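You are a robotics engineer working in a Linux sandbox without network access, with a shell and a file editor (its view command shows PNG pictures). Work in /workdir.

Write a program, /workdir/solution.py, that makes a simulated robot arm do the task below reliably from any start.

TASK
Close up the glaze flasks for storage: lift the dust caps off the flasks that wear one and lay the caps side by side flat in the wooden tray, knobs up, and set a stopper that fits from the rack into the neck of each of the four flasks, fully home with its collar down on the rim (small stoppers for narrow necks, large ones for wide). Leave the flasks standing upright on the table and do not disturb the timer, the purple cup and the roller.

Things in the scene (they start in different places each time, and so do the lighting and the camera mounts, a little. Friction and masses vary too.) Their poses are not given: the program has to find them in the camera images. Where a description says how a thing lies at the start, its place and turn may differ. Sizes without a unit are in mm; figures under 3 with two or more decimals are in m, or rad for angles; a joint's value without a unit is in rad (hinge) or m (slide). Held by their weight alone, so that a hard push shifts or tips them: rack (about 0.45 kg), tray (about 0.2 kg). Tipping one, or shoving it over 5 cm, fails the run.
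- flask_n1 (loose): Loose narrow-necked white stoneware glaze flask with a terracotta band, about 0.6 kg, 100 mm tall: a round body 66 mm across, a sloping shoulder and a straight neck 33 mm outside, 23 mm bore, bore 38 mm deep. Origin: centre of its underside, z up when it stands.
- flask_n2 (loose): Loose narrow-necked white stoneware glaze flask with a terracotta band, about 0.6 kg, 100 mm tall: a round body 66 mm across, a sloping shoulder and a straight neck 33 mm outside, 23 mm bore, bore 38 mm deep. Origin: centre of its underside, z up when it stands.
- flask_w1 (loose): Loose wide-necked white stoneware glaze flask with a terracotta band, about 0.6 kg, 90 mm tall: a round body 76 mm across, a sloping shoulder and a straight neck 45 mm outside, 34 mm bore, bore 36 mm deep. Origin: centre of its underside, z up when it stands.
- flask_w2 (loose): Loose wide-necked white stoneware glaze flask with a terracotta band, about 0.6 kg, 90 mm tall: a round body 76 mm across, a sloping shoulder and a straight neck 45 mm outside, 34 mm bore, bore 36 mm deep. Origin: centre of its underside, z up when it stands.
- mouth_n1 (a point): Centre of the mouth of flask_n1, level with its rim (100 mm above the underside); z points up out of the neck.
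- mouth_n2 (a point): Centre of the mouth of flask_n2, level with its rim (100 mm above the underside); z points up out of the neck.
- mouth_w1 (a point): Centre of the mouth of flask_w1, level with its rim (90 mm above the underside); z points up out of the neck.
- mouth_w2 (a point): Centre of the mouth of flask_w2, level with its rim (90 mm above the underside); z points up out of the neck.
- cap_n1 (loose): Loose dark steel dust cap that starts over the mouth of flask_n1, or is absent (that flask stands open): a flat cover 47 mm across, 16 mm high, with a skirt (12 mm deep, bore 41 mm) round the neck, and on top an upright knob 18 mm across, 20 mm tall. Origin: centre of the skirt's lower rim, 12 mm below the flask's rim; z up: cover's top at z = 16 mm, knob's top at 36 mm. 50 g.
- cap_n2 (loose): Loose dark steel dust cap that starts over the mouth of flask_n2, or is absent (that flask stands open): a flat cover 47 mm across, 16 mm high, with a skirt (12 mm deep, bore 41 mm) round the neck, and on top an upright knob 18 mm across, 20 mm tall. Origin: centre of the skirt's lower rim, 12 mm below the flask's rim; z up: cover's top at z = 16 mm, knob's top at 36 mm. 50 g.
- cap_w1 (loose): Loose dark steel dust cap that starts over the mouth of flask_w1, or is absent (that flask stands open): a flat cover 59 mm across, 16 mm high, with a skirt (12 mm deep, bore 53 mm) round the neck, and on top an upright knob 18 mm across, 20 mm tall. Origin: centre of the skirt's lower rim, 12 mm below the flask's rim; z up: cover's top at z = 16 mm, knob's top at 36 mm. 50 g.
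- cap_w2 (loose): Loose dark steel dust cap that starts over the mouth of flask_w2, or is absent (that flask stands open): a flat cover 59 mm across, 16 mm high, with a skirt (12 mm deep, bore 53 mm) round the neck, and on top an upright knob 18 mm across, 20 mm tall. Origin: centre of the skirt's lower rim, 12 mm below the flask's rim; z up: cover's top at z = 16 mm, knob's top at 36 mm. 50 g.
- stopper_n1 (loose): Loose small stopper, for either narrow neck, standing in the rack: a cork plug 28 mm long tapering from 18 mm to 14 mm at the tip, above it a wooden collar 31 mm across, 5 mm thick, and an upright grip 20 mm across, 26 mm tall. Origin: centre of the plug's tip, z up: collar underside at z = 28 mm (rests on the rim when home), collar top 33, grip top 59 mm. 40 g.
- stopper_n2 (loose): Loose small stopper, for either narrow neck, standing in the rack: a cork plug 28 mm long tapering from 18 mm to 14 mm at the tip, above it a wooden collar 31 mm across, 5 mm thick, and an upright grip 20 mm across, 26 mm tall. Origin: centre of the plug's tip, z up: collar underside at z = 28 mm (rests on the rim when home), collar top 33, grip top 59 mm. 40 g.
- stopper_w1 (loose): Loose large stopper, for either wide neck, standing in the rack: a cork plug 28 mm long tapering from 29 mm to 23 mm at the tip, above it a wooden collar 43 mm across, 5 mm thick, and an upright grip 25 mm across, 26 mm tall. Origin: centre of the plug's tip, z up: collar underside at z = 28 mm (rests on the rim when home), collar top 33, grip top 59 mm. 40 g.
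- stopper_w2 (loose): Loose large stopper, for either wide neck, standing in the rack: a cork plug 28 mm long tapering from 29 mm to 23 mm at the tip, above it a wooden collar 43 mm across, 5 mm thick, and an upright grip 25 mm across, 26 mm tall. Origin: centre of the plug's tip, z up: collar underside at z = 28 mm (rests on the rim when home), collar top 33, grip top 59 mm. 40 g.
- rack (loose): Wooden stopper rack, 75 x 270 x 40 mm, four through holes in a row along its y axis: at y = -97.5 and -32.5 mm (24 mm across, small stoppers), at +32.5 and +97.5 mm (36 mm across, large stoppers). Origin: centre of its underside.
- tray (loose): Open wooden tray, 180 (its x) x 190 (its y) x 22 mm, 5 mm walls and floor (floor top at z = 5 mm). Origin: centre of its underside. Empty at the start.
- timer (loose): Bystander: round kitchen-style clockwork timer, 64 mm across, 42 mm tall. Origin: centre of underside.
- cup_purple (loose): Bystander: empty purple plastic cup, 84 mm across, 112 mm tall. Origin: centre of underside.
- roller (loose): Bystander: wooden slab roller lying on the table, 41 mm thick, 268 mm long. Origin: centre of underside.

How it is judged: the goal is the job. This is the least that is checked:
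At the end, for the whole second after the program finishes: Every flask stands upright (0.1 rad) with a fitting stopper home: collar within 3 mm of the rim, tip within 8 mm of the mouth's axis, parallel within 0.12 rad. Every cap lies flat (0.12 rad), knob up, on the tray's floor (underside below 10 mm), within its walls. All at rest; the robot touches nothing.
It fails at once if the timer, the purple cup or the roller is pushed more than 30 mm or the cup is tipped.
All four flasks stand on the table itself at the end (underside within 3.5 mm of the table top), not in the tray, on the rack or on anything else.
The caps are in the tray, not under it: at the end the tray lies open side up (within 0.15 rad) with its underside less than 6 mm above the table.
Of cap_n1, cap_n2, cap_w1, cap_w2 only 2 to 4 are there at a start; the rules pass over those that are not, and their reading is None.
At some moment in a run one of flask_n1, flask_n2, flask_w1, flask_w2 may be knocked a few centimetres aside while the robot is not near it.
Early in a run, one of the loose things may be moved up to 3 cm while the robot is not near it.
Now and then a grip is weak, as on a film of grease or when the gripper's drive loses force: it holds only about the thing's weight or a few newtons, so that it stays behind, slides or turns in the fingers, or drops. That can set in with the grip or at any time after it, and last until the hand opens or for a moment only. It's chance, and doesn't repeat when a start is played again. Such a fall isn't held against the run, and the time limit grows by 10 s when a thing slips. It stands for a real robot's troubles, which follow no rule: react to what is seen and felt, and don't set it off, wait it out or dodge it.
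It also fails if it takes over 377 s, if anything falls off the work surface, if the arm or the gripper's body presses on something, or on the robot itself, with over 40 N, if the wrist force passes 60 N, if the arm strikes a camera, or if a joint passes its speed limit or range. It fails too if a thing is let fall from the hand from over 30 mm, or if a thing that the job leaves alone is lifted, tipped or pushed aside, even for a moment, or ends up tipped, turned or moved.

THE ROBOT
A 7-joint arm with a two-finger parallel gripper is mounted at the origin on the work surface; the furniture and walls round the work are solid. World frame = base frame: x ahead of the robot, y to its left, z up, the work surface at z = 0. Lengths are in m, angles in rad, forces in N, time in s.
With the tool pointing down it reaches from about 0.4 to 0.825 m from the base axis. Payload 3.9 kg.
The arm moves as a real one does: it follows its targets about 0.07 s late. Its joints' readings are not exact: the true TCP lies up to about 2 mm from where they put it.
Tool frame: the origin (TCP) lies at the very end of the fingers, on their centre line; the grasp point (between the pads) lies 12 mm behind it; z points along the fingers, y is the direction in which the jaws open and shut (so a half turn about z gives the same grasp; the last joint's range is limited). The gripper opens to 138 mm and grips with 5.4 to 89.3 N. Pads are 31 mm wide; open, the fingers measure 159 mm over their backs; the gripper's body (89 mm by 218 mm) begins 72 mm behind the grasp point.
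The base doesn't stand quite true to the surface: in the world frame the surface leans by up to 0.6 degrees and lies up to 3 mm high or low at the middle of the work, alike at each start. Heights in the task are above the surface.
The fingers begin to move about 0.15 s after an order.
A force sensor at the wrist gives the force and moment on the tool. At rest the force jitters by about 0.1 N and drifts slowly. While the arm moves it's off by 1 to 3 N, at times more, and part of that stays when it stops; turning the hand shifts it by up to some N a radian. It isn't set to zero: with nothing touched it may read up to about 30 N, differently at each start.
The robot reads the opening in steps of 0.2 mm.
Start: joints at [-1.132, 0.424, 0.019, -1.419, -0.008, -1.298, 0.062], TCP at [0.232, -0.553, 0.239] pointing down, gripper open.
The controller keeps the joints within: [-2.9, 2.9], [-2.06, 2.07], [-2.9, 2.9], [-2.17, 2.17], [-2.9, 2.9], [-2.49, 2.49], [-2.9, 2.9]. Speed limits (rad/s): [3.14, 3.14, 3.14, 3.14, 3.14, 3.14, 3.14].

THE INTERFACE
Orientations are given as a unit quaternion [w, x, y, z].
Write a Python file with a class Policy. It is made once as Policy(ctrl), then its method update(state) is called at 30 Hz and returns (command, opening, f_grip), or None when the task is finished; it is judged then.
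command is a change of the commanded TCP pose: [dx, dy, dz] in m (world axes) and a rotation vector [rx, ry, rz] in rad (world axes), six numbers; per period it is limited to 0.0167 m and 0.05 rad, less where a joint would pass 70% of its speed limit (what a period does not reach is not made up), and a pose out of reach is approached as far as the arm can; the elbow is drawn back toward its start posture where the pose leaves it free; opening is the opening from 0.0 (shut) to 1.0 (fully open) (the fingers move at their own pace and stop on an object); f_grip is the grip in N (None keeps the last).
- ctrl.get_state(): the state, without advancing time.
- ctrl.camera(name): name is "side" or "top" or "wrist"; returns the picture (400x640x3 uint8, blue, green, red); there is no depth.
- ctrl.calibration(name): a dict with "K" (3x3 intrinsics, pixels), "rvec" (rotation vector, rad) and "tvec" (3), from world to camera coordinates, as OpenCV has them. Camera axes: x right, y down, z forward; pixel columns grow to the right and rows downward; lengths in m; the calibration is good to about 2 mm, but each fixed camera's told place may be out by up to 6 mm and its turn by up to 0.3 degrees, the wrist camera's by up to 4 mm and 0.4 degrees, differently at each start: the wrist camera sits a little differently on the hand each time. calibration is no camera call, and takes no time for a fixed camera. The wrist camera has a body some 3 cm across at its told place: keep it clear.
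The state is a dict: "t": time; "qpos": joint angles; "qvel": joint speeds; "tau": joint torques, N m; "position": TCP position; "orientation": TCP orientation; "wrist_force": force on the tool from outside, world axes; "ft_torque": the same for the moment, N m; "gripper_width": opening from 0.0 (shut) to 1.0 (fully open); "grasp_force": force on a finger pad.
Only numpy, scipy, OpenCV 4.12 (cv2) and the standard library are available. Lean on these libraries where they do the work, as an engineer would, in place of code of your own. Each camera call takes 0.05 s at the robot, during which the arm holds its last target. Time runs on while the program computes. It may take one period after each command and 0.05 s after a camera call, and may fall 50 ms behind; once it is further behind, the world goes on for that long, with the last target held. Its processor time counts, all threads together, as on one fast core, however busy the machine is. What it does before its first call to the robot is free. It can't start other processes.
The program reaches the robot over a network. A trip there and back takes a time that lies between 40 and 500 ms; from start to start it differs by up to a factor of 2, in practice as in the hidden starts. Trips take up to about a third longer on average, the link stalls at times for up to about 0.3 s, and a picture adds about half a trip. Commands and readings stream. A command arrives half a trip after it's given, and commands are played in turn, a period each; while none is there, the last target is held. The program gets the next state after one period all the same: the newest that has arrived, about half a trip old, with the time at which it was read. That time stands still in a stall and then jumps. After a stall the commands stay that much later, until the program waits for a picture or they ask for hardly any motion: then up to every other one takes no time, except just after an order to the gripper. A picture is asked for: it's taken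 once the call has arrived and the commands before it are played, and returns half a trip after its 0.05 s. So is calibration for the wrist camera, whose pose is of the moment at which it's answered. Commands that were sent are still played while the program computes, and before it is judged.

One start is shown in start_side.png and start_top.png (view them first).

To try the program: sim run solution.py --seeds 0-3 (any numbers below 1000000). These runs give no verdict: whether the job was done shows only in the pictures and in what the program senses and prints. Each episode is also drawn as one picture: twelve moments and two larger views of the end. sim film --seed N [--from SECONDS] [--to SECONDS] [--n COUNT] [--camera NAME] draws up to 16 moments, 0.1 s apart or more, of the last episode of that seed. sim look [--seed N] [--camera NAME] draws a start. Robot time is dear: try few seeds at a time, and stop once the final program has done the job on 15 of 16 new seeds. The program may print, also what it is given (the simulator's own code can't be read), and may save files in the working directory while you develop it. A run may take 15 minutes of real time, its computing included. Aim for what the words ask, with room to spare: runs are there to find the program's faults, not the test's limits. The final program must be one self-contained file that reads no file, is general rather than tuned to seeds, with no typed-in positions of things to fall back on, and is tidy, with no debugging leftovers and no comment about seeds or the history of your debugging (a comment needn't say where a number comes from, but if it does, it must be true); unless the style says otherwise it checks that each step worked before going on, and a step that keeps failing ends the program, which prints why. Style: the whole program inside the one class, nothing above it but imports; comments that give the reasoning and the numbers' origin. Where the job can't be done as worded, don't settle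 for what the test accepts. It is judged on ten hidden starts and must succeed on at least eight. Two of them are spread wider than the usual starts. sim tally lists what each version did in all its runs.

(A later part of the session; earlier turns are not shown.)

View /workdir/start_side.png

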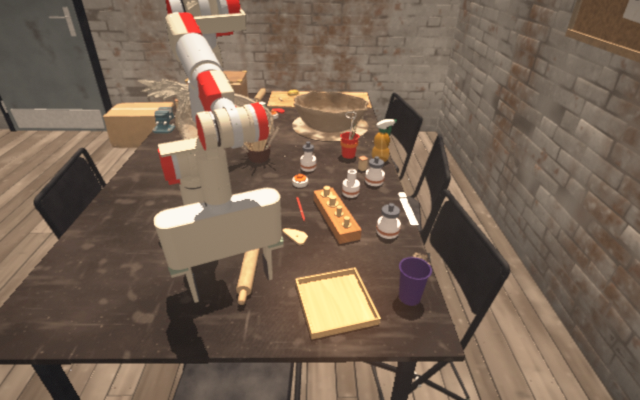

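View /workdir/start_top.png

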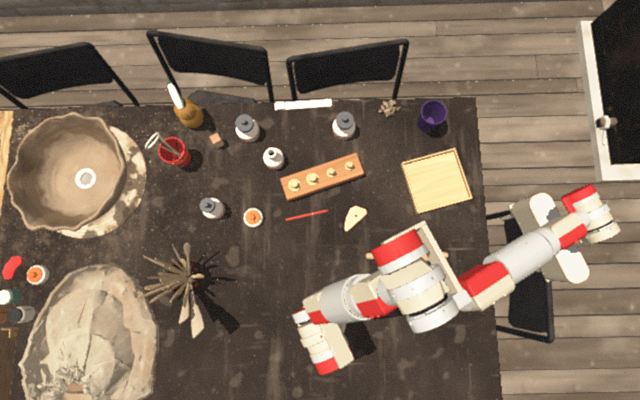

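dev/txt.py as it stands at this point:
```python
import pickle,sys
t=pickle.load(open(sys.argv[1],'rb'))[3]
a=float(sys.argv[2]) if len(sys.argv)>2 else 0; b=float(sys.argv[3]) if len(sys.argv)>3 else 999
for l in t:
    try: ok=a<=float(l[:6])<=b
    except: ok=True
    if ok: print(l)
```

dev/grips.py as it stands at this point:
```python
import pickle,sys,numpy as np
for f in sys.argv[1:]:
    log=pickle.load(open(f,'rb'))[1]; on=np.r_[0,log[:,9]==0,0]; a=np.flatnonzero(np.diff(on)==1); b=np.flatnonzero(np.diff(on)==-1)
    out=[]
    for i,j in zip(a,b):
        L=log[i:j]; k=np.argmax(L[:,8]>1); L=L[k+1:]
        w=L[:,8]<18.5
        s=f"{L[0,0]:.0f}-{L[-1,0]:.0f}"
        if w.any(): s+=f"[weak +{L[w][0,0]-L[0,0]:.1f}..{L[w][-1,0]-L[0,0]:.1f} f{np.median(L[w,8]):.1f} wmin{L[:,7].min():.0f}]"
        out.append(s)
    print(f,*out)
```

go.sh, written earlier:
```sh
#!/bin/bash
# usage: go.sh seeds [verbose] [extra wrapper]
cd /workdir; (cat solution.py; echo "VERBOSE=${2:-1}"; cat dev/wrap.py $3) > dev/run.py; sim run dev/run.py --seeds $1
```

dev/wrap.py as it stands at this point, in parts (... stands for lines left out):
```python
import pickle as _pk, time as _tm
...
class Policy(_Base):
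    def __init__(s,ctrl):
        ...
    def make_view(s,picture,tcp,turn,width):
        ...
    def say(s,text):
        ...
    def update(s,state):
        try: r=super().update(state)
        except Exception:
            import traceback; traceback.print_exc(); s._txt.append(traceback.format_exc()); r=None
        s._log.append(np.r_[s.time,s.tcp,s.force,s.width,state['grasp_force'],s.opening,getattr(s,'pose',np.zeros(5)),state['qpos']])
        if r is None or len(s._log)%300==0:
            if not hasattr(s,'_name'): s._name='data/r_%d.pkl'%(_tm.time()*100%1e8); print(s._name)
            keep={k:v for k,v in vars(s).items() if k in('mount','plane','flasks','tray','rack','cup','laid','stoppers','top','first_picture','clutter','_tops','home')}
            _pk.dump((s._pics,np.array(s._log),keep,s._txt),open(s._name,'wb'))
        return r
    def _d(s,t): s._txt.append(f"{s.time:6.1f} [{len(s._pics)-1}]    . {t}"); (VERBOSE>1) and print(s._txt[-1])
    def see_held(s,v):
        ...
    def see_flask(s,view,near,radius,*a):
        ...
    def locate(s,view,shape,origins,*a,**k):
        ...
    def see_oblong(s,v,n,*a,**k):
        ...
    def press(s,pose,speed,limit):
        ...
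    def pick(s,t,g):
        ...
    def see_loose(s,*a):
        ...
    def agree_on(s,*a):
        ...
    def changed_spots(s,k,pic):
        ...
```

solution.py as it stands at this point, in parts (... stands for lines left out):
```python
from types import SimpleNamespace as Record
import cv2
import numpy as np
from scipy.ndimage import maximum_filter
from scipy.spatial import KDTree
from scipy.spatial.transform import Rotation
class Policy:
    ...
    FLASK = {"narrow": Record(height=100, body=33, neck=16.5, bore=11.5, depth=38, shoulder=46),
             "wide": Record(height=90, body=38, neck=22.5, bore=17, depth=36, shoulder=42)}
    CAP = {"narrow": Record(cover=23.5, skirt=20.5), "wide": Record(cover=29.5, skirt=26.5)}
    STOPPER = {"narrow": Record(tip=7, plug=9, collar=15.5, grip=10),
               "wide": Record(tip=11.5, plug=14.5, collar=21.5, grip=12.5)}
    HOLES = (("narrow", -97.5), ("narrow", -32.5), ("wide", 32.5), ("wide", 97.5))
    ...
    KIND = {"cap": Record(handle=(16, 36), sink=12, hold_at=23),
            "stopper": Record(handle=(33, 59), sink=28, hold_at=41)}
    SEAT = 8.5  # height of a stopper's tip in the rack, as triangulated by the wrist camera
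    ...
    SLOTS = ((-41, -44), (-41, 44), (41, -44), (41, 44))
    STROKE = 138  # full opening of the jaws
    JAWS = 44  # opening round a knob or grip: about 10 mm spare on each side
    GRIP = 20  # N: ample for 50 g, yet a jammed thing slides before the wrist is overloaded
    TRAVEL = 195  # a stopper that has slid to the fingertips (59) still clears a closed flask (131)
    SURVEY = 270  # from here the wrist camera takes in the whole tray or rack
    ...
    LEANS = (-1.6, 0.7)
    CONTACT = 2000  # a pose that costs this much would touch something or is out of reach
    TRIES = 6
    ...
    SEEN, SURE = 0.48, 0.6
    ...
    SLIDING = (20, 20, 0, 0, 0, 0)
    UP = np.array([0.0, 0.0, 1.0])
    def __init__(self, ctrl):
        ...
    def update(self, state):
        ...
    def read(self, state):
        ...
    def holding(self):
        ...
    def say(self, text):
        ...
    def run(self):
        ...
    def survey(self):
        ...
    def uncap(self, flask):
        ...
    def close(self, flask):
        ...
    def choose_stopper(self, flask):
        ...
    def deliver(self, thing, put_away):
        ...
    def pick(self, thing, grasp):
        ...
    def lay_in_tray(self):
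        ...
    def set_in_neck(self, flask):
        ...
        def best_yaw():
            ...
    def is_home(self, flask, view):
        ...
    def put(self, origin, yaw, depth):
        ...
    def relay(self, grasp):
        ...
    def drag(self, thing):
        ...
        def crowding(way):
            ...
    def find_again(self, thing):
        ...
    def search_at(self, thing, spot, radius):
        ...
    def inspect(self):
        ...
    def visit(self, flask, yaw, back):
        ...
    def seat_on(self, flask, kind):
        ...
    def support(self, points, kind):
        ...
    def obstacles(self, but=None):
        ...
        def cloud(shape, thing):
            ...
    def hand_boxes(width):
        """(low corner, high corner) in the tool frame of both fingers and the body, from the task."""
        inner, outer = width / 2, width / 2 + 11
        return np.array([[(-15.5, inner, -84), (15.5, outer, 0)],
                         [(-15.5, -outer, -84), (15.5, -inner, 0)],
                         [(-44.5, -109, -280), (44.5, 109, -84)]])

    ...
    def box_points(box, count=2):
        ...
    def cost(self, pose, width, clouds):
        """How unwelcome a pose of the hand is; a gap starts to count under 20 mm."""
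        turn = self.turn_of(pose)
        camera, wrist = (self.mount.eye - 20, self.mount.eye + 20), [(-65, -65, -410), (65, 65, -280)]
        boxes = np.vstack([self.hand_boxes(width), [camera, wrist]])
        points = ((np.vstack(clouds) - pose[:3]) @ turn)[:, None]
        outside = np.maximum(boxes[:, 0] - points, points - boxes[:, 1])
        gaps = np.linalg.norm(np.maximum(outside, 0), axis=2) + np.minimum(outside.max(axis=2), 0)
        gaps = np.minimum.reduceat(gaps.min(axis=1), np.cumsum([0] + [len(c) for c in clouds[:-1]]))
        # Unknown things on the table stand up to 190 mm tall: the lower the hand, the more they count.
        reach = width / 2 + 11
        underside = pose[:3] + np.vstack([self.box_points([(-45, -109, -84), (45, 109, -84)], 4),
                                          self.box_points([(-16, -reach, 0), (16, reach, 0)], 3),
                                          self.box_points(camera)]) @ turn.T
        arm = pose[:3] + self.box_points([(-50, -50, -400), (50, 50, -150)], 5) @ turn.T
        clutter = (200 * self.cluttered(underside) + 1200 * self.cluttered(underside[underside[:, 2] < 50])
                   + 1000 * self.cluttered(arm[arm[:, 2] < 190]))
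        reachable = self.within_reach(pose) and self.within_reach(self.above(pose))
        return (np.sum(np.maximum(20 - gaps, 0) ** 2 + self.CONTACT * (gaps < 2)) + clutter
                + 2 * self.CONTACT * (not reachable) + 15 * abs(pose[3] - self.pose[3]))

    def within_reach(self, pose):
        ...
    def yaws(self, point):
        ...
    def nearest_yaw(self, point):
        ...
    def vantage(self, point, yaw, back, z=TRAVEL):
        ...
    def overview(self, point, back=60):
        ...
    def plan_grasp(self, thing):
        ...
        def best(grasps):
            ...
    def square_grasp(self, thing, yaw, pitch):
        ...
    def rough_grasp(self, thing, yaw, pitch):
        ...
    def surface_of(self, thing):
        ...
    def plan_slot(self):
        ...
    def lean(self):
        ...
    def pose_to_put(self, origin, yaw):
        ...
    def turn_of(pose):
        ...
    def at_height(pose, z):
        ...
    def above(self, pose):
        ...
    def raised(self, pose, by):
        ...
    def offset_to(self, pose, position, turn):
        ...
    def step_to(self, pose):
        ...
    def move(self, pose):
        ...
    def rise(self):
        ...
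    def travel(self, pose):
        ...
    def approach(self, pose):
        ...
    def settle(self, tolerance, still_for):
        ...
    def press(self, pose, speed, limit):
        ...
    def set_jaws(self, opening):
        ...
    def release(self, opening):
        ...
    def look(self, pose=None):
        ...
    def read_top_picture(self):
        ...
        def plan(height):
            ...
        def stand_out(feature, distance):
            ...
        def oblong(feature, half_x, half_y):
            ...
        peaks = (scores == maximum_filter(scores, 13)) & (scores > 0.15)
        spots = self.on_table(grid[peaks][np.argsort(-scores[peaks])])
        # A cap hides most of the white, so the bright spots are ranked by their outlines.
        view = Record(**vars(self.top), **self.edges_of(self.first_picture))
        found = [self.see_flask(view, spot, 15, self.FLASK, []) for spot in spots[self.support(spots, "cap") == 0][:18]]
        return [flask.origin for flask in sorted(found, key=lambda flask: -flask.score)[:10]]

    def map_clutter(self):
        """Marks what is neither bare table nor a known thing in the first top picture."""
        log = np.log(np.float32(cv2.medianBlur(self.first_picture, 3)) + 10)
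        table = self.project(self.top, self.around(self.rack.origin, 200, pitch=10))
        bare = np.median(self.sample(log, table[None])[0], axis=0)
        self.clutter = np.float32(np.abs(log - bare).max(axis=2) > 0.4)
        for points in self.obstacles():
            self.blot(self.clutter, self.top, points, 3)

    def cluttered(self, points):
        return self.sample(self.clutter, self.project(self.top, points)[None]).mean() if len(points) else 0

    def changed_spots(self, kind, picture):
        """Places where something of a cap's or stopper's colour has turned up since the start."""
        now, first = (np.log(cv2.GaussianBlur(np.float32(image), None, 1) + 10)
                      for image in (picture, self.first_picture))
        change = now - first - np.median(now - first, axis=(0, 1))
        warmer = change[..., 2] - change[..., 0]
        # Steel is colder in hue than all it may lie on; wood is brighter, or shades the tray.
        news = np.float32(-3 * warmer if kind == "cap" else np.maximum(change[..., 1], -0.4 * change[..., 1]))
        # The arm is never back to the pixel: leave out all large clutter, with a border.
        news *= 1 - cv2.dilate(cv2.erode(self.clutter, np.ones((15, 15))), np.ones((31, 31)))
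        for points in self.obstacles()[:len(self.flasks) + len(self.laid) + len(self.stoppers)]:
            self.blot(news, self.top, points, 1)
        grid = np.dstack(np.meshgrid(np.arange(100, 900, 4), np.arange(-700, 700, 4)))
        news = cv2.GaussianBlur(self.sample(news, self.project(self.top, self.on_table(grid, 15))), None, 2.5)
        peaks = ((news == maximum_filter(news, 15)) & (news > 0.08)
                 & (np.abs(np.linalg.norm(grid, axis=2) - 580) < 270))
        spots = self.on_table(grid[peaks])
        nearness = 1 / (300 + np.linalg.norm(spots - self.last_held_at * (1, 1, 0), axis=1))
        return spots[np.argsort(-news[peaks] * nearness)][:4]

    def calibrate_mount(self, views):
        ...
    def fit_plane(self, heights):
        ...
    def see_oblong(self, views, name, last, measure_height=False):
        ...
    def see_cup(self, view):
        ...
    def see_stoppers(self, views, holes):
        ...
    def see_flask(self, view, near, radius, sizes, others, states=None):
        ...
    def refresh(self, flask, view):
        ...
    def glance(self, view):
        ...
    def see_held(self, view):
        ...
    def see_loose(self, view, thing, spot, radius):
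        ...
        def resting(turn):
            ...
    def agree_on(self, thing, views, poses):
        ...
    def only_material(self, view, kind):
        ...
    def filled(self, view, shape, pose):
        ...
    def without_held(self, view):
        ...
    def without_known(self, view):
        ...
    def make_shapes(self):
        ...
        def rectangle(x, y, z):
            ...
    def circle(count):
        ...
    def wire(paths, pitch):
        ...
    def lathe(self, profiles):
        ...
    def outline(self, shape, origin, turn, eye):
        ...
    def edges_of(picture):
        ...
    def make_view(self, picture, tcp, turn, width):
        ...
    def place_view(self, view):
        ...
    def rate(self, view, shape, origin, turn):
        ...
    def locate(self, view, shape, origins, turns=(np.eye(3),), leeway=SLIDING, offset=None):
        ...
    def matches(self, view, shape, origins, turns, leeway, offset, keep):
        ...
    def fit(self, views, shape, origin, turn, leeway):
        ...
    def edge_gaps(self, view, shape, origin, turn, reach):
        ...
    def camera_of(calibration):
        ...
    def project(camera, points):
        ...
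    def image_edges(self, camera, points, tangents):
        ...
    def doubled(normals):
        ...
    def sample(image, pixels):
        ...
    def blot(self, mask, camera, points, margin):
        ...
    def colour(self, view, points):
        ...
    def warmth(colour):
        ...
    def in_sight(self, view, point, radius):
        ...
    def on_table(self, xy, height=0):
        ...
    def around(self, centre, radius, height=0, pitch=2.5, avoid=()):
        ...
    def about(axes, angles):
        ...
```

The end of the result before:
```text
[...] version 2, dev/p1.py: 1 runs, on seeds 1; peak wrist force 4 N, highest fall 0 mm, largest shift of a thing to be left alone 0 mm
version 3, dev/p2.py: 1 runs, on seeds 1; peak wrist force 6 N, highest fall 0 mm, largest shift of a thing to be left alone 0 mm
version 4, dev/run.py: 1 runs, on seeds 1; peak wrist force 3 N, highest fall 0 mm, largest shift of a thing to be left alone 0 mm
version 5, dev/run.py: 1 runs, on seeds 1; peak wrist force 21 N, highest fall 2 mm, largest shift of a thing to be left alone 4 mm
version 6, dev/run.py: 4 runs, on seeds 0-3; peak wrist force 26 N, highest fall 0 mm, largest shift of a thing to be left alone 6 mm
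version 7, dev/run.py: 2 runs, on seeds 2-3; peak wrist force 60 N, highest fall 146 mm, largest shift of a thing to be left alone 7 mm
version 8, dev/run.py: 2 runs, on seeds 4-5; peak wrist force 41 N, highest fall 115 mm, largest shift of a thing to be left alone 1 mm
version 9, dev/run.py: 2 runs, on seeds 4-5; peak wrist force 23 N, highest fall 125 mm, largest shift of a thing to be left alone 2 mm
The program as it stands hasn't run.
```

```bash
cd /workdir && sed -n 1108,1142p solution.py; sed -n 1298,1302p solution.py; nproc; cat dev/off.py | head -40
```

View /workdir/start_side.png

View /workdir/start_top.png

```text

        `solid` is its section in cells of 0.25 mm, starting 2 mm below the origin.
        """
        points, tangents, sides = [], [], []
        solid = np.zeros((600, 200), np.uint8)
        for profile in profiles:
            profile = np.maximum(profile - (0.5, 0), 0)  # facetted outlines measure 0.5 mm less in radius
            cv2.fillPoly(solid, [np.int32(np.round(4 * profile) + (0, 8))], 1)
            for (r, z), (r1, z1) in zip(profile, np.roll(profile, -1, axis=0)):
                if r > 0:
                    circle = self.circle(int(12 + 1.5 * r))
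                    points.append(r * circle + z * self.UP)
                    tangents.append(np.cross(self.UP, circle))
                    if z1 > z + 3:
                        sides.append((r, z, (r1 - r) / (z1 - z), z1 - z))
        return Record(points=np.vstack(points), tangents=np.vstack(tangents), sides=sides,
                      solid=cv2.erode(solid, np.ones((3, 3))))

    def outline(self, shape, origin, turn, eye):
        """Points and tangents of the edges that eye sees, in world axes, relative to origin."""
        points, tangents = shape.points, shape.tangents
        if shape.solid is not None:
            eye = (eye - origin) @ turn
            for r, z, slope, length in shape.sides:  # where the line of sight grazes a side
                graze = (r + slope * (eye[2] - z)) / (np.hypot(*eye[:2]) + 1e-9)
                for sign in (-1, 1) if abs(graze) < 1 else ():
                    angle = np.arctan2(eye[1], eye[0]) + sign * np.arccos(graze)
                    out = np.array([np.cos(angle), np.sin(angle), 0])
                    along = slope * out + self.UP
                    line = r * out + z * self.UP + np.arange(2, length, 4)[:, None] * along
                    points = np.vstack([points, line])
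                    tangents = np.vstack([tangents, np.tile(along, (len(line), 1))])
            # A point is hidden if the ray from it to the eye passes through the solid.
            rays = (eye - points) / np.linalg.norm(eye - points, axis=1)[:, None]
            march = points[:, None] + rays[:, None] * np.r_[1, 2:110:2.5][:, None]
        return self.on_table(grid[keep] if keep.any() else grid, height)

    @staticmethod
    def about(axes, angles):
        return Rotation.from_euler(axes, angles).as_matrix()
4
import sys,pickle,time,cv2,numpy as np
sys.path.insert(0,'/workdir')
from solution import *
np.set_printoptions(precision=2,suppress=True,linewidth=170)
def mk(cal,st):
    P=Policy.__new__(Policy); P.shapes=P.make_shapes(); P.plane=np.zeros(3); P.held=None; P.flasks=[];P.laid=[]; P.read(st)
    c=P.camera_of(cal); P.mount=Record(K=c.K,axes=P.turn.T@c.axes,eye=P.turn.T@(c.eye-P.tcp)); return P
def draw(P,view,items,S=1.5):
    z=cv2.resize(np.uint8(view.image*(0.6+.4*view.mask[...,None])),None,fx=S,fy=S)
    for sh,o,t in items:
        pts,_=P.outline(P.shapes[sh],o,t,view.eye)
        for u in P.project(view,o+pts): cv2.circle(z,tuple(np.int32((u+.5)*S*8-4)),6,(0,255,0),-1,cv2.LINE_AA,3)
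    return z[:int(335*S)]
def sheet(O,path='/tmp/a.png',n=2):
    O=list(O)+[O[0]*0]*(-len(O)%n)
    cv2.imwrite(path,np.vstack([np.hstack(O[i:i+n]) for i in range(0,len(O),n)]))
def load(path):
    pics,log,keep,txt=pickle.load(open(path,'rb'))
    P=Policy.__new__(Policy); P.shapes=P.make_shapes(); P.held=None; P.time=0; P.cover='closed'; P.bumped=[]; vars(P).update(keep)
    V=[P.make_view(p['im'],p['tcp'],p['turn'],p['width']) for p in pics]
    return P,V,pics,log,txt
def latest(): 
    import glob,os; return max(glob.glob('/workdir/data/r_*'),key=os.path.getmtime)
```

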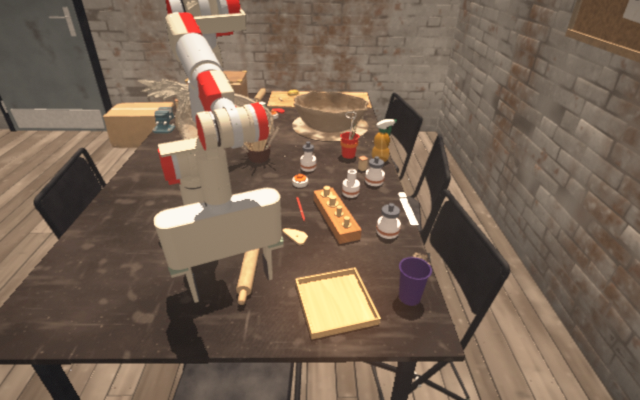

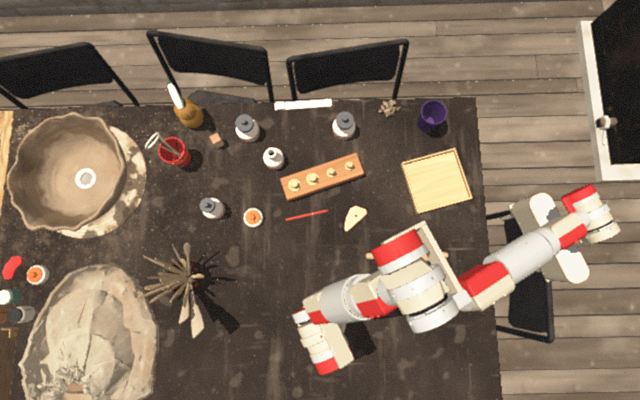

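```bash
cd /workdir && python3 - <<'E'
s=open('solution.py').read()
old=s[s.index("        # Unknown things on the table stand up to 190"):s.index("        reachable = self.within_reach(pose)")]
new='''        # Unknown things on the table count the more, the lower the hand is. A steep tilt swings
        # the wrist low and far out among them, where the force sensor would not feel a touch.
        reach = width / 2 + 11
        underside = pose[:3] + np.vstack([self.box_points([(-45, -109, -84), (45, 109, -84)], 4),
                                          self.box_points([(-16, -reach, 0), (16, reach, 0)], 3),
                                          self.box_points(camera)]) @ turn.T
        arm = pose[:3] + self.box_points([(-70, -70, -430), (70, 70, -170)], 6) @ turn.T
        low = arm[:, 2] < 260 * min(abs(pose[4]), 1)
        clutter = (200 * self.cluttered(underside) + 1200 * self.cluttered(underside[underside[:, 2] < 50])
                   + 10000 * low.mean() * self.cluttered(arm[low]))
'''
s=s.replace(old,new)
open('solution.py','w').write(s)
E
python3 dev/txt.py data/d5.pkl | tail -12
cat > dev/t_yaw.py <<'E'
import sys; sys.path.insert(0,'dev')
from off import *
P,V,pics,log,txt=load('data/d5.pkl')
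h=[p['held'] for p in pics if p['held']][-1]; P.held=Record(**h); print(P.lean())
P.pose=log[-1][10:15].copy(); P.pose[3]=0.5
C=P.obstacles()
for f in P.flasks:
    t=P.seat_on(f,'stopper'); print(f.origin)
    print([(round(float(y),2),int(P.cost(P.pose_to_put(t,y),44,C))) for y in P.yaws(t)])
E
python3 dev/t_yaw.py
```

```text
 123.5 [31]    . loose [473. 274.  11.] [-0.93  0.34 -0.15] 0.59; [472. 275.  20.] [-0.93  0.34 -0.17] 0.56
 123.5 [31]    . agree (array([471.9, 273.6,  16.9]), array([-0.92,  0.33, -0.2 ]), 0.61)
 123.5 [31] found it, tilted by 101 degrees
 123.5 [31]    . pick stopper at [471.9 273.6  16.9] ax [-0.92  0.33 -0.2 ] grasp [414.38, 294.33, 4.36, 2.8, -0.44] jaws 44 cost 1703 sq True direct False
 146.1 [31] the narrow stopper is not yet in its place: looking for it
 149.3 [32]    . loose [ 391. -269.   12.] [ 0.45  0.88 -0.17] 0.64; [ 391. -267.   21.] [ 0.45  0.88 -0.18] 0.63
 153.0 [33]    . loose [ 390. -267.   21.] [ 0.45  0.85 -0.27] 0.62; [ 390. -267.   21.] [ 0.46  0.85 -0.27] 0.60
 153.0 [33]    . agree (array([ 390.3, -267.5,   19.4]), array([ 0.45,  0.85, -0.26]), 0.62)
 153.0 [33] found it, tilted by 105 degrees
 153.0 [33]    . pick stopper at [ 390.3 -267.5   19.4] ax [ 0.45  0.85 -0.26] grasp [413.31, -224.21, 2.4, -2.06, -0.35] jaws 44 cost 454 sq True direct True
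 167.7 [34]    . held [49.8 -0.2  0.8] lean -1.49 0.66 w 19.6
 174.9 [35]    . flask r10 narrow open [418.5 380.6  -4.2] d [-0.5 -0.4] 0.88
-1.4894984772568778
[418.53 380.63  -4.18]
[(-1.33, 5478), (-1.07, 8306), (-0.81, 10010), (-0.55, 7526), (-0.29, 7729), (-0.02, 9677), (0.24, 9792), (0.5, 8918), (0.76, 7878), (1.02, 8777), (1.29, 12113), (1.55, 12202), (1.81, 5089), (2.07, 2541), (2.33, 3328), (2.59, 4837), (2.86, 3675)]
[568.46 225.82  -3.87]
[(-1.86, 7759), (-1.59, 11841), (-1.33, 14164), (-1.07, 11251), (-0.81, 14381), (-0.55, 18466), (-0.29, 17014), (-0.02, 13803), (0.24, 13787), (0.5, 13334), (0.76, 13186), (1.02, 11238), (1.29, 9107), (1.55, 6264), (1.81, 9730), (2.07, 7523), (2.33, 5776), (2.59, 6100)]
[ 642.73 -122.54   -3.15]
[(-2.38, 3229), (-2.12, 2991), (-1.86, 6860), (-1.59, 12483), (-1.33, 13650), (-1.07, 18467), (-0.81, 14493), (-0.55, 14121), (-0.29, 13779), (-0.02, 13997), (0.24, 14410), (0.5, 14713), (0.76, 15007), (1.02, 11326), (1.29, 10962), (1.55, 10011), (1.81, 12307), (2.07, 10826)]
[624.41 134.99  -3.06]
[(-1.86, 4354), (-1.59, 4912), (-1.33, 7284), (-1.07, 10369), (-0.81, 14257), (-0.55, 13834), (-0.29, 12361), (-0.02, 11766), (0.24, 12237), (0.5, 12040), (0.76, 12348), (1.02, 10384), (1.29, 6587), (1.55, 5832), (1.81, 7243), (2.07, 9236), (2.33, 8492)]
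```

```bash
cd /workdir && cat >> dev/t_yaw.py <<'E'
im=P.first_picture.copy(); im[P.clutter>0]=im[P.clutter>0]//2+np.uint8((0,0,120))
t=P.seat_on(P.flasks[0],'stopper')
for y,c in((-1.52,(0,255,0)),(2.13,(255,255,0))):
    pose=P.pose_to_put(t,y); print(pose,P.cost(pose,44,C),P.within_reach(pose),P.within_reach(P.above(pose)))
    arm=pose[:3]+P.box_points([(-70,-70,-430),(70,70,-170)],6)@P.turn_of(pose).T
    for u in P.project(P.top,arm): cv2.circle(im,tuple(np.int32(u)),1,c,-1)
cv2.imwrite('/tmp/a.png',cv2.resize(im,None,fx=2,fy=2))
for f in P.flasks:
    t=P.seat_on(f,'stopper'); az=np.arctan2(t[1],t[0])
    print([(round(float(y),1)) for y in np.arange(-2.6,2.61,.1) if P.within_reach(P.pose_to_put(t,az+y)) and P.within_reach(P.above(P.pose_to_put(t,az+y)))])
E
python3 dev/t_yaw.py | tail -6
```

View /tmp/a.png

```text
[418.18 383.87 117.54  -1.52   1.49] 2572.238184968251 True True
[420.41 377.97 117.54   2.13   1.49] 2670.307754953543 True True
[-2.3, -2.2, -2.1, -2.0, -1.9, -1.8, -1.7, -1.6, -1.5, -1.4, -1.3, -1.2, -1.1, -1.0, 1.0, 1.1, 1.2, 1.3, 1.4, 1.5, 1.6, 1.7, 1.8, 1.9, 2.0, 2.1, 2.2, 2.3]
[-2.4, -2.3, -2.2, -2.1, -2.0, -1.9, -1.8, -1.7, -1.6, -1.5, -1.4, -1.3, -1.2, -1.1, 1.1, 1.2, 1.3, 1.4, 1.5, 1.6, 1.7, 1.8, 1.9, 2.0, 2.1, 2.2, 2.3, 2.4]
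[-2.4, -2.3, -2.2, -2.1, -2.0, -1.9, -1.8, -1.7, -1.6, -1.5, -1.4, -1.3, -1.2, -1.1, 1.1, 1.2, 1.3, 1.4, 1.5, 1.6, 1.7, 1.8, 1.9, 2.0, 2.1, 2.2, 2.3, 2.4]
[-2.4, -2.3, -2.2, -2.1, -2.0, -1.9, -1.8, -1.7, -1.6, -1.5, -1.4, -1.3, -1.2, -1.1, 1.1, 1.2, 1.3, 1.4, 1.5, 1.6, 1.7, 1.8, 1.9, 2.0, 2.1, 2.2, 2.3, 2.4]
```

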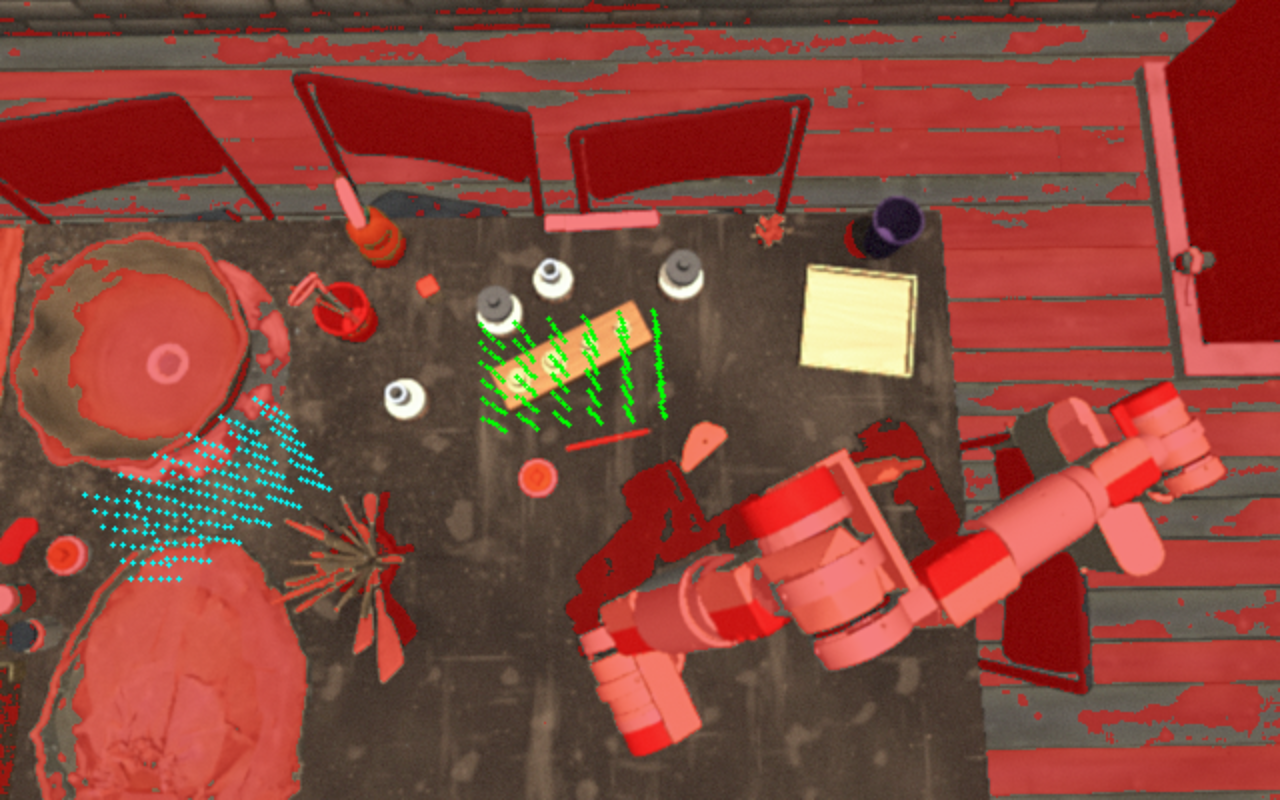

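```bash
cd /workdir && python3 - <<'E'
s=open('solution.py').read()
old=s[s.index("    def map_clutter(self):"):s.index("    def cluttered(self, points):")]
new='''    def map_clutter(self):
        """Marks in the top picture what is neither bare table nor a known thing.

        The arm has moved since the first picture, so what both pictures mark is not the arm.
        """
        table = self.project(self.top, self.around(self.rack.origin, 200, pitch=10))
        marks = []
        for picture in (self.first_picture, self.ctrl.camera("top")):
            log = np.log(np.float32(cv2.medianBlur(picture, 3)) + 10)
            bare = np.median(self.sample(log, table[None])[0], axis=0)
            marks.append(np.float32(np.abs(log - bare).max(axis=2) > 0.4))
        for points in self.obstacles():
            self.blot(marks[0], self.top, points, 3)
        self.first_clutter, self.clutter = marks[0], marks[0] * marks[1]

'''
s=s.replace(old,new)
s=s.replace("cv2.erode(self.clutter, np.ones((15, 15)))","cv2.erode(self.first_clutter, np.ones((15, 15)))")
s=s.replace('''        """(low corner, high corner) in the tool frame of both fingers and the body, from the task."""''','''        """(low corner, high corner) in the tool frame of both fingers and the body.

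        The sizes are the task's, but for the body's length, which is judged from the side picture.
        """''')
s=s.replace("[(-44.5, -109, -280), (44.5, 109, -84)]])","[(-44.5, -109, -220), (44.5, 109, -84)]])")
s=s.replace("[(-65, -65, -410), (65, 65, -280)]","[(-65, -65, -410), (65, 65, -220)]")
open('solution.py','w').write(s)
E
sed -i "s/'clutter','_tops'/'clutter','first_clutter','_tops'/" dev/wrap.py
rm -f data/r_*; time dev/go.sh 100-103 1
```

```text
seed 100: ran (229.22 s, 4.08 s of it while the program computed)
  peaks (forces smoothed over 0.04 s; joint_speed as a share of its limit): {'wrist_N': 15.18, 'joint_speed': 0.51}
  printed:
    data/r_21963562.pkl
      19.8 [4] flasks: narrow capped, narrow capped, wide capped, wide capped
      45.0 [9] a narrow cap is in its place
      71.3 [14] a narrow cap is in its place
      91.7 [19] a wide cap is in its place
     119.1 [24] a wide cap is in its place
     143.5 [29] a wide stopper is in its place
     168.2 [34] a wide stopper is in its place
     190.4 [39] a narrow stopper is in its place
     216.8 [44] a narrow stopper is in its place
     227.8 [48] done: 4 caps lie in the tray and all four flasks are stoppered
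seed 101: ran (168.31 s, 3.78 s of it while the program computed)
  peaks (forces smoothed over 0.04 s; joint_speed as a share of its limit): {'wrist_N': 20.26, 'joint_speed': 0.49}
  printed:
    data/r_21963418.pkl
      18.1 [3] flasks: wide open, narrow capped, wide capped, narrow open
      40.4 [8] a narrow cap is in its place
      61.5 [13] a wide cap is in its place
      85.0 [18] a wide stopper is in its place
     106.2 [23] a wide stopper is in its place
     118.9 [26] a narrow flask has been moved
     131.5 [29] a narrow stopper is in its place
     156.6 [34] a narrow stopper is in its place
     166.8 [38] done: 2 caps lie in the tray and all four flasks are stoppered
seed 102: ran (234.79 s, 4.93 s of it while the program computed)
  peaks (forces smoothed over 0.04 s; joint_speed as a share of its limit): {'wrist_N': 15.17, 'joint_speed': 0.5}
  printed:
    data/r_21963717.pkl
      22.9 [4] flasks: narrow capped, narrow capped, wide capped, wide capped
      44.8 [9] a narrow cap is in its place
      67.2 [14] a narrow cap is in its place
      95.8 [19] a wide cap is in its place
     122.3 [24] a wide cap is in its place
     149.6 [29] a wide stopper is in its place
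     177.6 [34] a wide stopper is in its place
     203.0 [39] a narrow stopper is in its place
     225.5 [44] a narrow stopper is in its place
     233.3 [47] done: 4 caps lie in the tray and all four flasks are stoppered
seed 103: ran (164.8 s, 4.04 s of it while the program computed)
  peaks (forces smoothed over 0.04 s; joint_speed as a share of its limit): {'wrist_N': 15.93, 'joint_speed': 0.58}
  printed:
    data/r_21963706.pkl
      17.2 [3] flasks: wide open, narrow capped, narrow open, wide capped
      40.7 [8] a narrow cap is in its place
      44.7 [9] a wide flask has been moved
      64.6 [14] a wide cap is in its place
      89.2 [19] a wide stopper is in its place
     111.1 [24] a wide stopper is in its place
     130.6 [29] a narrow stopper is in its place
     152.0 [34] a narrow stopper is in its place
     163.3 [38] done: 2 caps lie in the tray and all four flasks are stoppered
seed 100 drawn, picture: /workdir/pics/film_19_100.png
seed 101 drawn, picture: /workdir/pics/film_19_101.png
seed 102 drawn, picture: /workdir/pics/film_19_102.png
seed 103 drawn, picture: /workdir/pics/film_19_103.png
4 run

real	7m32.265s
user	0m0.040s
sys	0m0.012s
```

View /workdir/pics/film_19_100.png

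```bash
cd /workdir && sim tally | tail -3; mv data/r_21963562.pkl data/e100.pkl; mv data/r_21963418.pkl data/e101.pkl; mv data/r_21963717.pkl data/e102.pkl; mv data/r_21963706.pkl data/e103.pkl; python3 dev/grips.py data/e10*.pkl; for i in 0 1 2 3; do python3 dev/txt.py data/e10$i.pkl | grep -E "press|is_home|lay_in" ; echo; done
```

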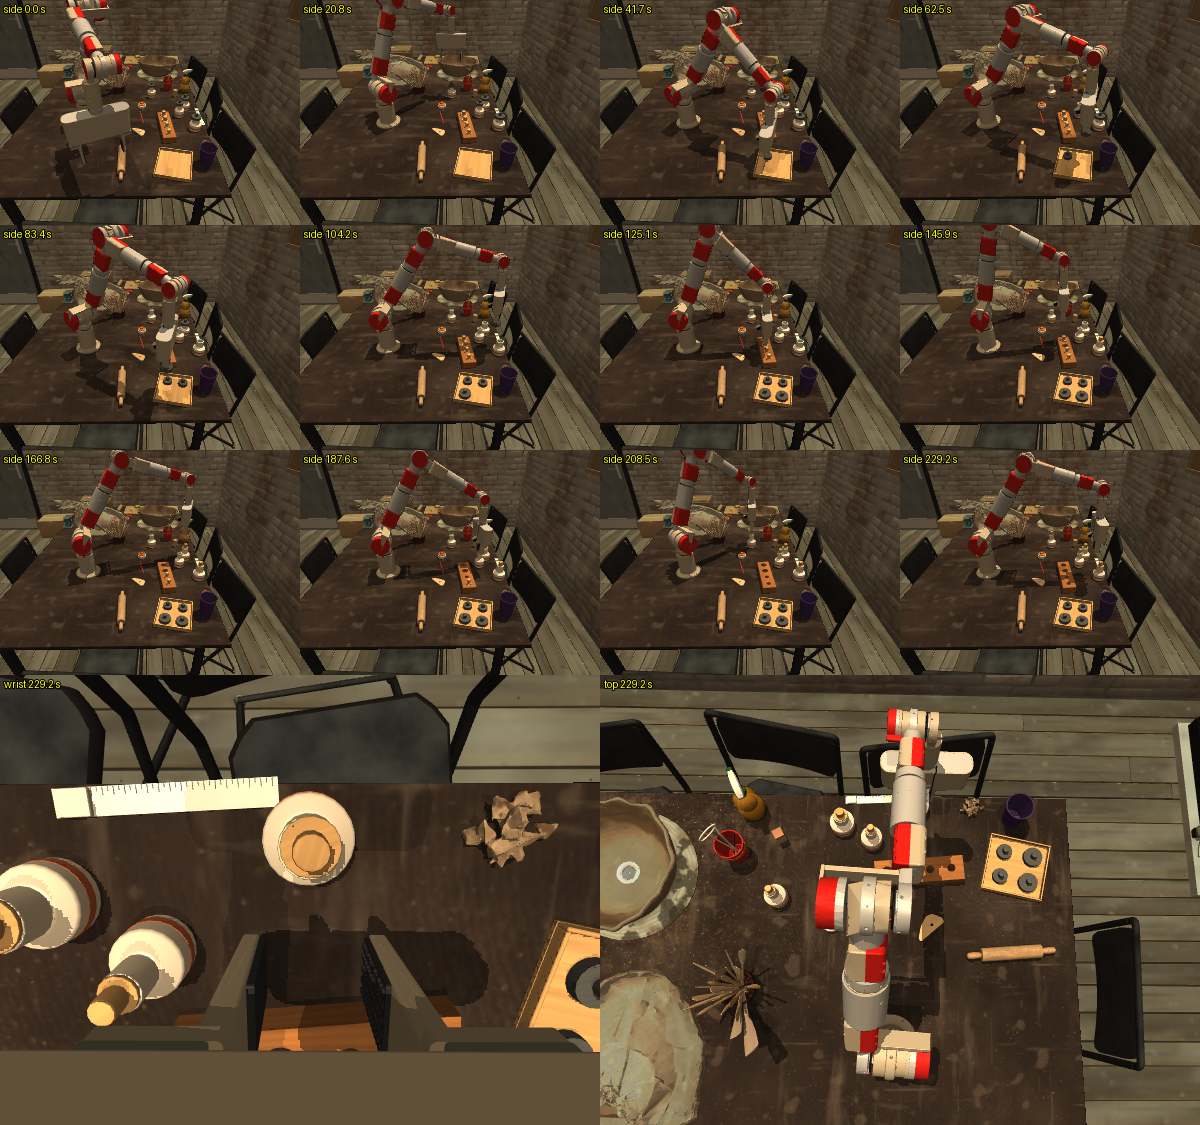

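```text
version 9, dev/run.py: 2 runs, on seeds 4-5; peak wrist force 23 N, highest fall 125 mm, largest shift of a thing to be left alone 2 mm
version 10, dev/run.py: 4 runs, on seeds 100-103; peak wrist force 20 N, highest fall 0 mm, largest shift of a thing to be left alone 5 mm
The program as it stands hasn't run.
data/e100.pkl 27-41 55-68 78-88 100-115 126-139 150-163 174-186 198-212
data/e101.pkl 25-37 47-58 69-80 92-102 112-128 139-152
data/e102.pkl 29-41 52-63 78-92 106-118 132-146 158-173 186-199 210-222
data/e103.pkl 25-37 51-61 73-85 96-107 117-127 136-148
  41.1 [8]    . press v8 hit True above goal 4.1 xy [ 2.2 -0.9]
  45.0 [9]    . lay_in_tray [ 496.2 -334.4    2.3] d [ 1.8 -2.2] ax [0. 0. 1.] 0.78
  67.7 [13]    . press v8 hit True above goal 6.3 xy [-0.1  0.4]
  71.3 [14]    . lay_in_tray [ 574.2 -350.5    1.7] d [-0.8 -0.7] ax [0. 0. 1.] 0.78
  88.0 [18]    . press v8 hit True above goal 3.4 xy [-0.1  0.5]
  91.7 [19]    . lay_in_tray [ 475.7 -420.     2.3] d [-0.3 -1.2] ax [0. 0. 1.] 0.81
 115.4 [23]    . press v8 hit True above goal 5.1 xy [ 1.3 -1. ]
 119.1 [24]    . lay_in_tray [ 557.4 -438.3    1.7] d [ 0.8 -2.4] ax [0. 0. 1.] 0.78
 139.1 [28]    . press v8 hit True above goal 1.1 xy [ 0.1 -0.1]
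 143.5 [29]    . is_home [714.4 -75.1  58.2] d [ 0.7 -0.1] ax [0. 0. 1.] 0.71
 163.4 [33]    . press v8 hit False above goal 0.5 xy [-0.1  0. ]
 168.2 [34]    . is_home [657.9 156.3  58.9] d [0.6 0.1] ax [0. 0. 1.] 0.78
 186.3 [38]    . press v8 hit False above goal 0.5 xy [-0.1 -0. ]
 190.4 [39]    . is_home [608.4  64.8  69.1] d [0.3 0.3] ax [0. 0. 1.] 0.73
 212.6 [43]    . press v8 hit False above goal 0.5 xy [-0.1 -0.1]
 216.8 [44]    . is_home [425.9 346.4  70.8] d [ 2.  -0.2] ax [0. 0. 1.] 0.77

  36.8 [7]    . press v8 hit True above goal 6.1 xy [-0.3  0.1]
  40.4 [8]    . lay_in_tray [ 413.4 -266.     2.4] d [-1.3 -0.6] ax [0. 0. 1.] 0.77
  57.7 [12]    . press v8 hit True above goal 5.0 xy [-0.1  0.2]
  61.5 [13]    . lay_in_tray [ 313.9 -334.     2.4] d [-1.  -0.6] ax [0. 0. 1.] 0.83
  80.4 [17]    . press v8 hit False above goal 0.0 xy [-0.2  0.1]
  85.0 [18]    . is_home [567.5 163.   60.2] d [ 0.4 -0.5] ax [0. 0. 1.] 0.75
 102.5 [22]    . press v8 hit False above goal 0.4 xy [-0.2  0.1]
 106.2 [23]    . is_home [635.7  13.2  59.6] d [0.1 0. ] ax [0. 0. 1.] 0.79
 127.6 [28]    . press v8 hit False above goal 0.4 xy [-0.2  0.1]
 131.5 [29]    . is_home [406.8 363.7  71. ] d [1.  0.1] ax [0. 0. 1.] 0.82
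 152.5 [33]    . press v8 hit False above goal 0.3 xy [-0.2  0.1]
 156.6 [34]    . is_home [ 629.  -173.7   69.2] d [0.1 0.4] ax [0. 0. 1.] 0.79

  41.0 [8]    . press v8 hit True above goal 5.5 xy [-0.1  0.1]
  44.8 [9]    . lay_in_tray [ 480.7 -380.3    3.2] d [-0.9 -1.1] ax [0. 0. 1.] 0.83
  63.0 [13]    . press v8 hit True above goal 5.0 xy [-0.1 -0. ]
  67.2 [14]    . lay_in_tray [ 563.5 -387.4    3.2] d [-0.6 -1.3] ax [0. 0. 1.] 0.80
  92.1 [18]    . press v8 hit True above goal 5.8 xy [-0.2  0.1]
  95.8 [19]    . lay_in_tray [ 473.6 -468.9    3.1] d [-0.8 -1.4] ax [0. 0. 1.] 0.81
 118.3 [23]    . press v8 hit True above goal 6.6 xy [-0.3  0.1]
 122.3 [24]    . lay_in_tray [ 555.5 -475.3    3.1] d [-1.  -1.2] ax [0. 0. 1.] 0.84
 145.7 [28]    . press v8 hit False above goal 0.3 xy [-0.2 -0. ]
 149.6 [29]    . is_home [362.  342.4  61.1] d [ 0.3 -0.3] ax [0. 0. 1.] 0.65
 172.8 [33]    . press v8 hit False above goal 0.1 xy [-0.3  0.2]
 177.6 [34]    . is_home [702.  259.1  61.1] d [1.3 0. ] ax [0. 0. 1.] 0.76
 199.0 [38]    . press v8 hit False above goal 0.3 xy [-0.2  0. ]
 203.0 [39]    . is_home [541.1 108.   70.9] d [ 0.9 -0.1] ax [0. 0. 1.] 0.72
 221.7 [43]    . press v8 hit False above goal 0.4 xy [-0.2  0. ]
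 225.5 [44]    . is_home [648.9 -60.5  70.7] d [0.8 0.3] ax [0. 0. 1.] 0.81

  37.2 [7]    . press v8 hit True above goal 3.5 xy [ 0.3 -0.1]
  40.7 [8]    . lay_in_tray [ 506.1 -367.3    2.1] d [ 0.8 -0.7] ax [0. 0. 1.] 0.77
  61.0 [13]    . press v8 hit True above goal 4.3 xy [ 0.2 -0.1]
  64.6 [14]    . lay_in_tray [ 426.4 -387.3    2.1] d [ 0.7 -0.6] ax [0. 0. 1.] 0.78
  84.8 [18]    . press v8 hit False above goal 0.4 xy [ 0.2 -0.1]
  89.2 [19]    . is_home [412.9 353.9  56.2] d [ 0.9 -1.1] ax [0. 0. 1.] 0.67
 107.5 [23]    . press v8 hit False above goal 0.5 xy [ 0.1 -0.3]
 111.1 [24]    . is_home [ 685.  -160.8   58.8] d [1.7 0. ] ax [0. 0. 1.] 0.77
 127.0 [28]    . press v8 hit False above goal 0.5 xy [ 0.2 -0.1]
 130.6 [29]    . is_home [617.9 -10.5  68.1] d [0.9 0.4] ax [0. 0. 1.] 0.78
 147.7 [33]    . press v8 hit False above goal 0.3 xy [ 0.1 -0.2]
 152.0 [34]    . is_home [607.5  87.   67.7] d [0.9 0. ] ax [0. 0. 1.] 0.76
```

```bash
cd /workdir && cat > dev/t_f.py <<'E'
import pickle,numpy as np,re,sys
np.set_printoptions(precision=1,suppress=True,linewidth=200)
for n in sys.argv[1:]:
    pics,log,keep,txt=pickle.load(open(f'data/{n}.pkl','rb'))
    for l in txt:
        if 'press v8' in l:
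            t=float(l.split()[0]); i=np.searchsorted(log[:,0],t); w=log[i-36:i+24:4]
            print(l[:60]); print('   z',w[:,3]); print('   F',w[:,6]-w[0,6])
E
python3 dev/t_f.py e100 e101 | tail -42; python3 dev/txt.py data/e101.pkl 62 90; sim film --help | head -20
```

```text
  41.1 [8]    . press v8 hit True above goal 4.1 xy [ 2.2 -0
   z [31.6 30.9 30.2 29.3 28.4 27.8 26.6 26.  25.9 25.9 25.9 25.9 25.9 23.5 24.2]
   F [ 0.  -0.2 -0.1 -0.   0.3  0.1  0.2  4.4 10.  14.  16.2 15.6 15.4 -2.1 -0.6]
  67.7 [13]    . press v8 hit True above goal 6.3 xy [-0.1  
   z [31.2 31.1 31.1 31.  30.4 30.1 28.8 27.7 27.6 27.5 27.5 27.5 27.5 25.1 25.3]
   F [ 0.  -0.   0.1  0.4  0.5  0.2  0.3  2.2  5.2  8.7 11.4 10.9 10.7 -2.3 -1.5]
  88.0 [18]    . press v8 hit True above goal 3.4 xy [-0.1  
   z [31.6 31.6 31.3 29.6 28.2 27.5 26.1 25.2 25.1 25.1 25.1 25.1 25.1 24.1 23.7]
   F [ 0.  -0.1 -0.  -0.2 -0.1 -0.1 -0.   1.7  5.8  9.1 12.6 11.8 11.3  1.6 -0.1]
 115.4 [23]    . press v8 hit True above goal 5.1 xy [ 1.3 -
   z [32.  32.  32.  32.1 32.1 31.4 28.9 26.6 26.5 26.4 26.4 26.4 26.4 23.7 24.3]
   F [ 0.  -0.   0.2  0.3  0.2  0.4 -0.3  2.3  7.7 11.1 12.  11.9 11.7 -2.8 -2.2]
 139.1 [28]    . press v8 hit True above goal 1.1 xy [ 0.1 -
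   z [102.4 102.6 102.3 100.3  99.3  98.4  97.4  96.9  96.9  96.8  96.8  96.8  96.8  96.6  96.3]
   F [ 0.   0.3  0.4 -0.   0.2  0.1 -0.1  1.9  2.4  2.9  3.4  3.6  3.5  0.8  0.1]
 163.4 [33]    . press v8 hit False above goal 0.5 xy [-0.1 
   z [104.1 103.4 103.3 103.2 102.4 100.8  99.9  98.8  97.8  97.   97.   97.   97.1  97.   97. ]
   F [ 0.   0.5  0.4 -0.2  0.1  0.3  0.3  0.1  0.3  0.2  0.4  0.4  0.9  0.6  0.6]
 186.3 [38]    . press v8 hit False above goal 0.5 xy [-0.1 
   z [113.7 113.7 113.4 113.4 111.3 111.  109.7 108.7 108.2 107.1 107.2 107.2 107.2 107.2 107.3]
   F [ 0.  -0.  -0.4 -0.4 -0.2 -0.3 -0.6 -0.3 -0.4 -0.5 -0.4 -0.3 -0.4 -0.2 -0. ]
 212.6 [43]    . press v8 hit False above goal 0.5 xy [-0.1 
   z [115.4 114.7 114.  112.7 111.4 110.3 109.4 108.9 108.9 108.9 108.8 108.8 108.8 108.8 108.8]
   F [ 0.   0.2  0.1 -0.2  0.1  0.4  0.1  0.2  0.3  0.2  0.2  0.3  0.5  0.5  0.6]
  36.8 [7]    . press v8 hit True above goal 6.1 xy [-0.3  0
   z [32.3 32.2 32.2 32.2 31.8 31.2 29.7 28.6 28.1 28.  28.  28.  28.  27.6 27.4]
   F [ 0.  -0.  -0.1 -0.1 -0.  -0.1 -0.4  0.2  5.6 10.5 16.2 15.  15.   3.7  2.5]
  57.7 [12]    . press v8 hit True above goal 5.0 xy [-0.1  
   z [32.3 32.3 32.3 31.6 30.6 29.7 28.3 27.5 27.2 27.1 27.  27.  27.  26.  26.4]
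   F [ 0.   0.1  0.3  0.3  0.5  0.4 -0.2 -0.1  5.  13.9 21.2 19.  18.7  0.4  2.3]
  80.4 [17]    . press v8 hit False above goal 0.0 xy [-0.2 
   z [104.3 104.1 104.1 103.4 102.  101.2 100.1  99.3  98.6  97.7  97.6  97.7  97.8  97.8  97.8]
   F [ 0.   0.2  0.1 -0.3 -0.1 -0.2 -0.2 -0.1  0.2  0.  -0.1  0.   0.5  0.5  0.6]
 102.5 [22]    . press v8 hit False above goal 0.4 xy [-0.2 
   z [106.  103.5 103.5 103.5 102.8 101.5 100.4  99.3  98.6  97.3  97.2  97.2  97.3  97.3  97.3]
   F [ 0.   0.  -0.1  0.1  0.1  0.1  0.1  0.1  0.2  0.1  0.1  0.2  0.6  0.7  0.6]
 127.6 [28]    . press v8 hit False above goal 0.4 xy [-0.2 
   z [117.2 114.9 115.  115.  114.  113.2 112.  111.  109.9 108.9 108.6 108.6 108.6 108.7 108.7]
   F [ 0.  -0.6 -0.   0.4  0.2  0.3  0.1  0.  -0.   0.1  0.2  0.1  0.4  0.4  0.4]
 152.5 [33]    . press v8 hit False above goal 0.3 xy [-0.2 
   z [115.  112.9 113.1 113.  112.1 110.9 109.7 108.8 107.9 106.8 106.7 106.7 106.7 106.8 106.8]
   F [ 0.  -0.1  0.5  0.6  0.4  0.   0.7  0.7  0.4  0.5  0.7  0.6  0.7  0.8  0.7]
  65.0 [14]    . choose_stopper [494.   58.7   6.6] d [0.  0.2] ax [0. 0. 1.] 0.84
  65.0 [14]    . pick stopper at [494.   58.7   6.6] ax [0. 0. 1.] grasp [493.97, 58.66, 47.56, -1.05, 0.0] jaws 44 cost 105 sq True direct True
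  71.8 [15]    . held [ 0.1 -0.1 41. ] lean 0.00 0.81 w 24.5
  74.3 [16]    . flask r10 wide open [567.  163.9  -1.8] d [0.8 0.6] 0.87
  76.3 [17]    . held [ 0.4 -0.  41. ] lean 0.00 0.75 w 24.5
  80.4 [17]    . press v8 hit False above goal 0.0 xy [-0.2  0.1]
  85.0 [18]    . flask r10 wide closed [567.  163.5  -1.8] d [ 0.1 -0.4] 0.75
  85.0 [18]    . is_home [567.5 163.   60.2] d [ 0.4 -0.5] ax [0. 0. 1.] 0.75
  85.0 [18] a wide stopper is in its place
  88.7 [19]    . choose_stopper [488.6  -7.6   6.4] d [-2.  -0.2] ax [0. 0. 1.] 0.73
  88.7 [19]    . pick stopper at [488.6  -7.6   6.4] ax [0. 0. 1.] grasp [488.62, -7.62, 47.4, -0.0, 0.0] jaws 44 cost 0 sq True direct True
usage: sim film [-h] [--seed SEED] [--from START] [--to STOP] [--n N]
                [--camera CAMERA]

options:
  -h, --help       show this help message and exit
  --seed SEED
  --from START
  --to STOP
  --n N
  --camera CAMERA
```

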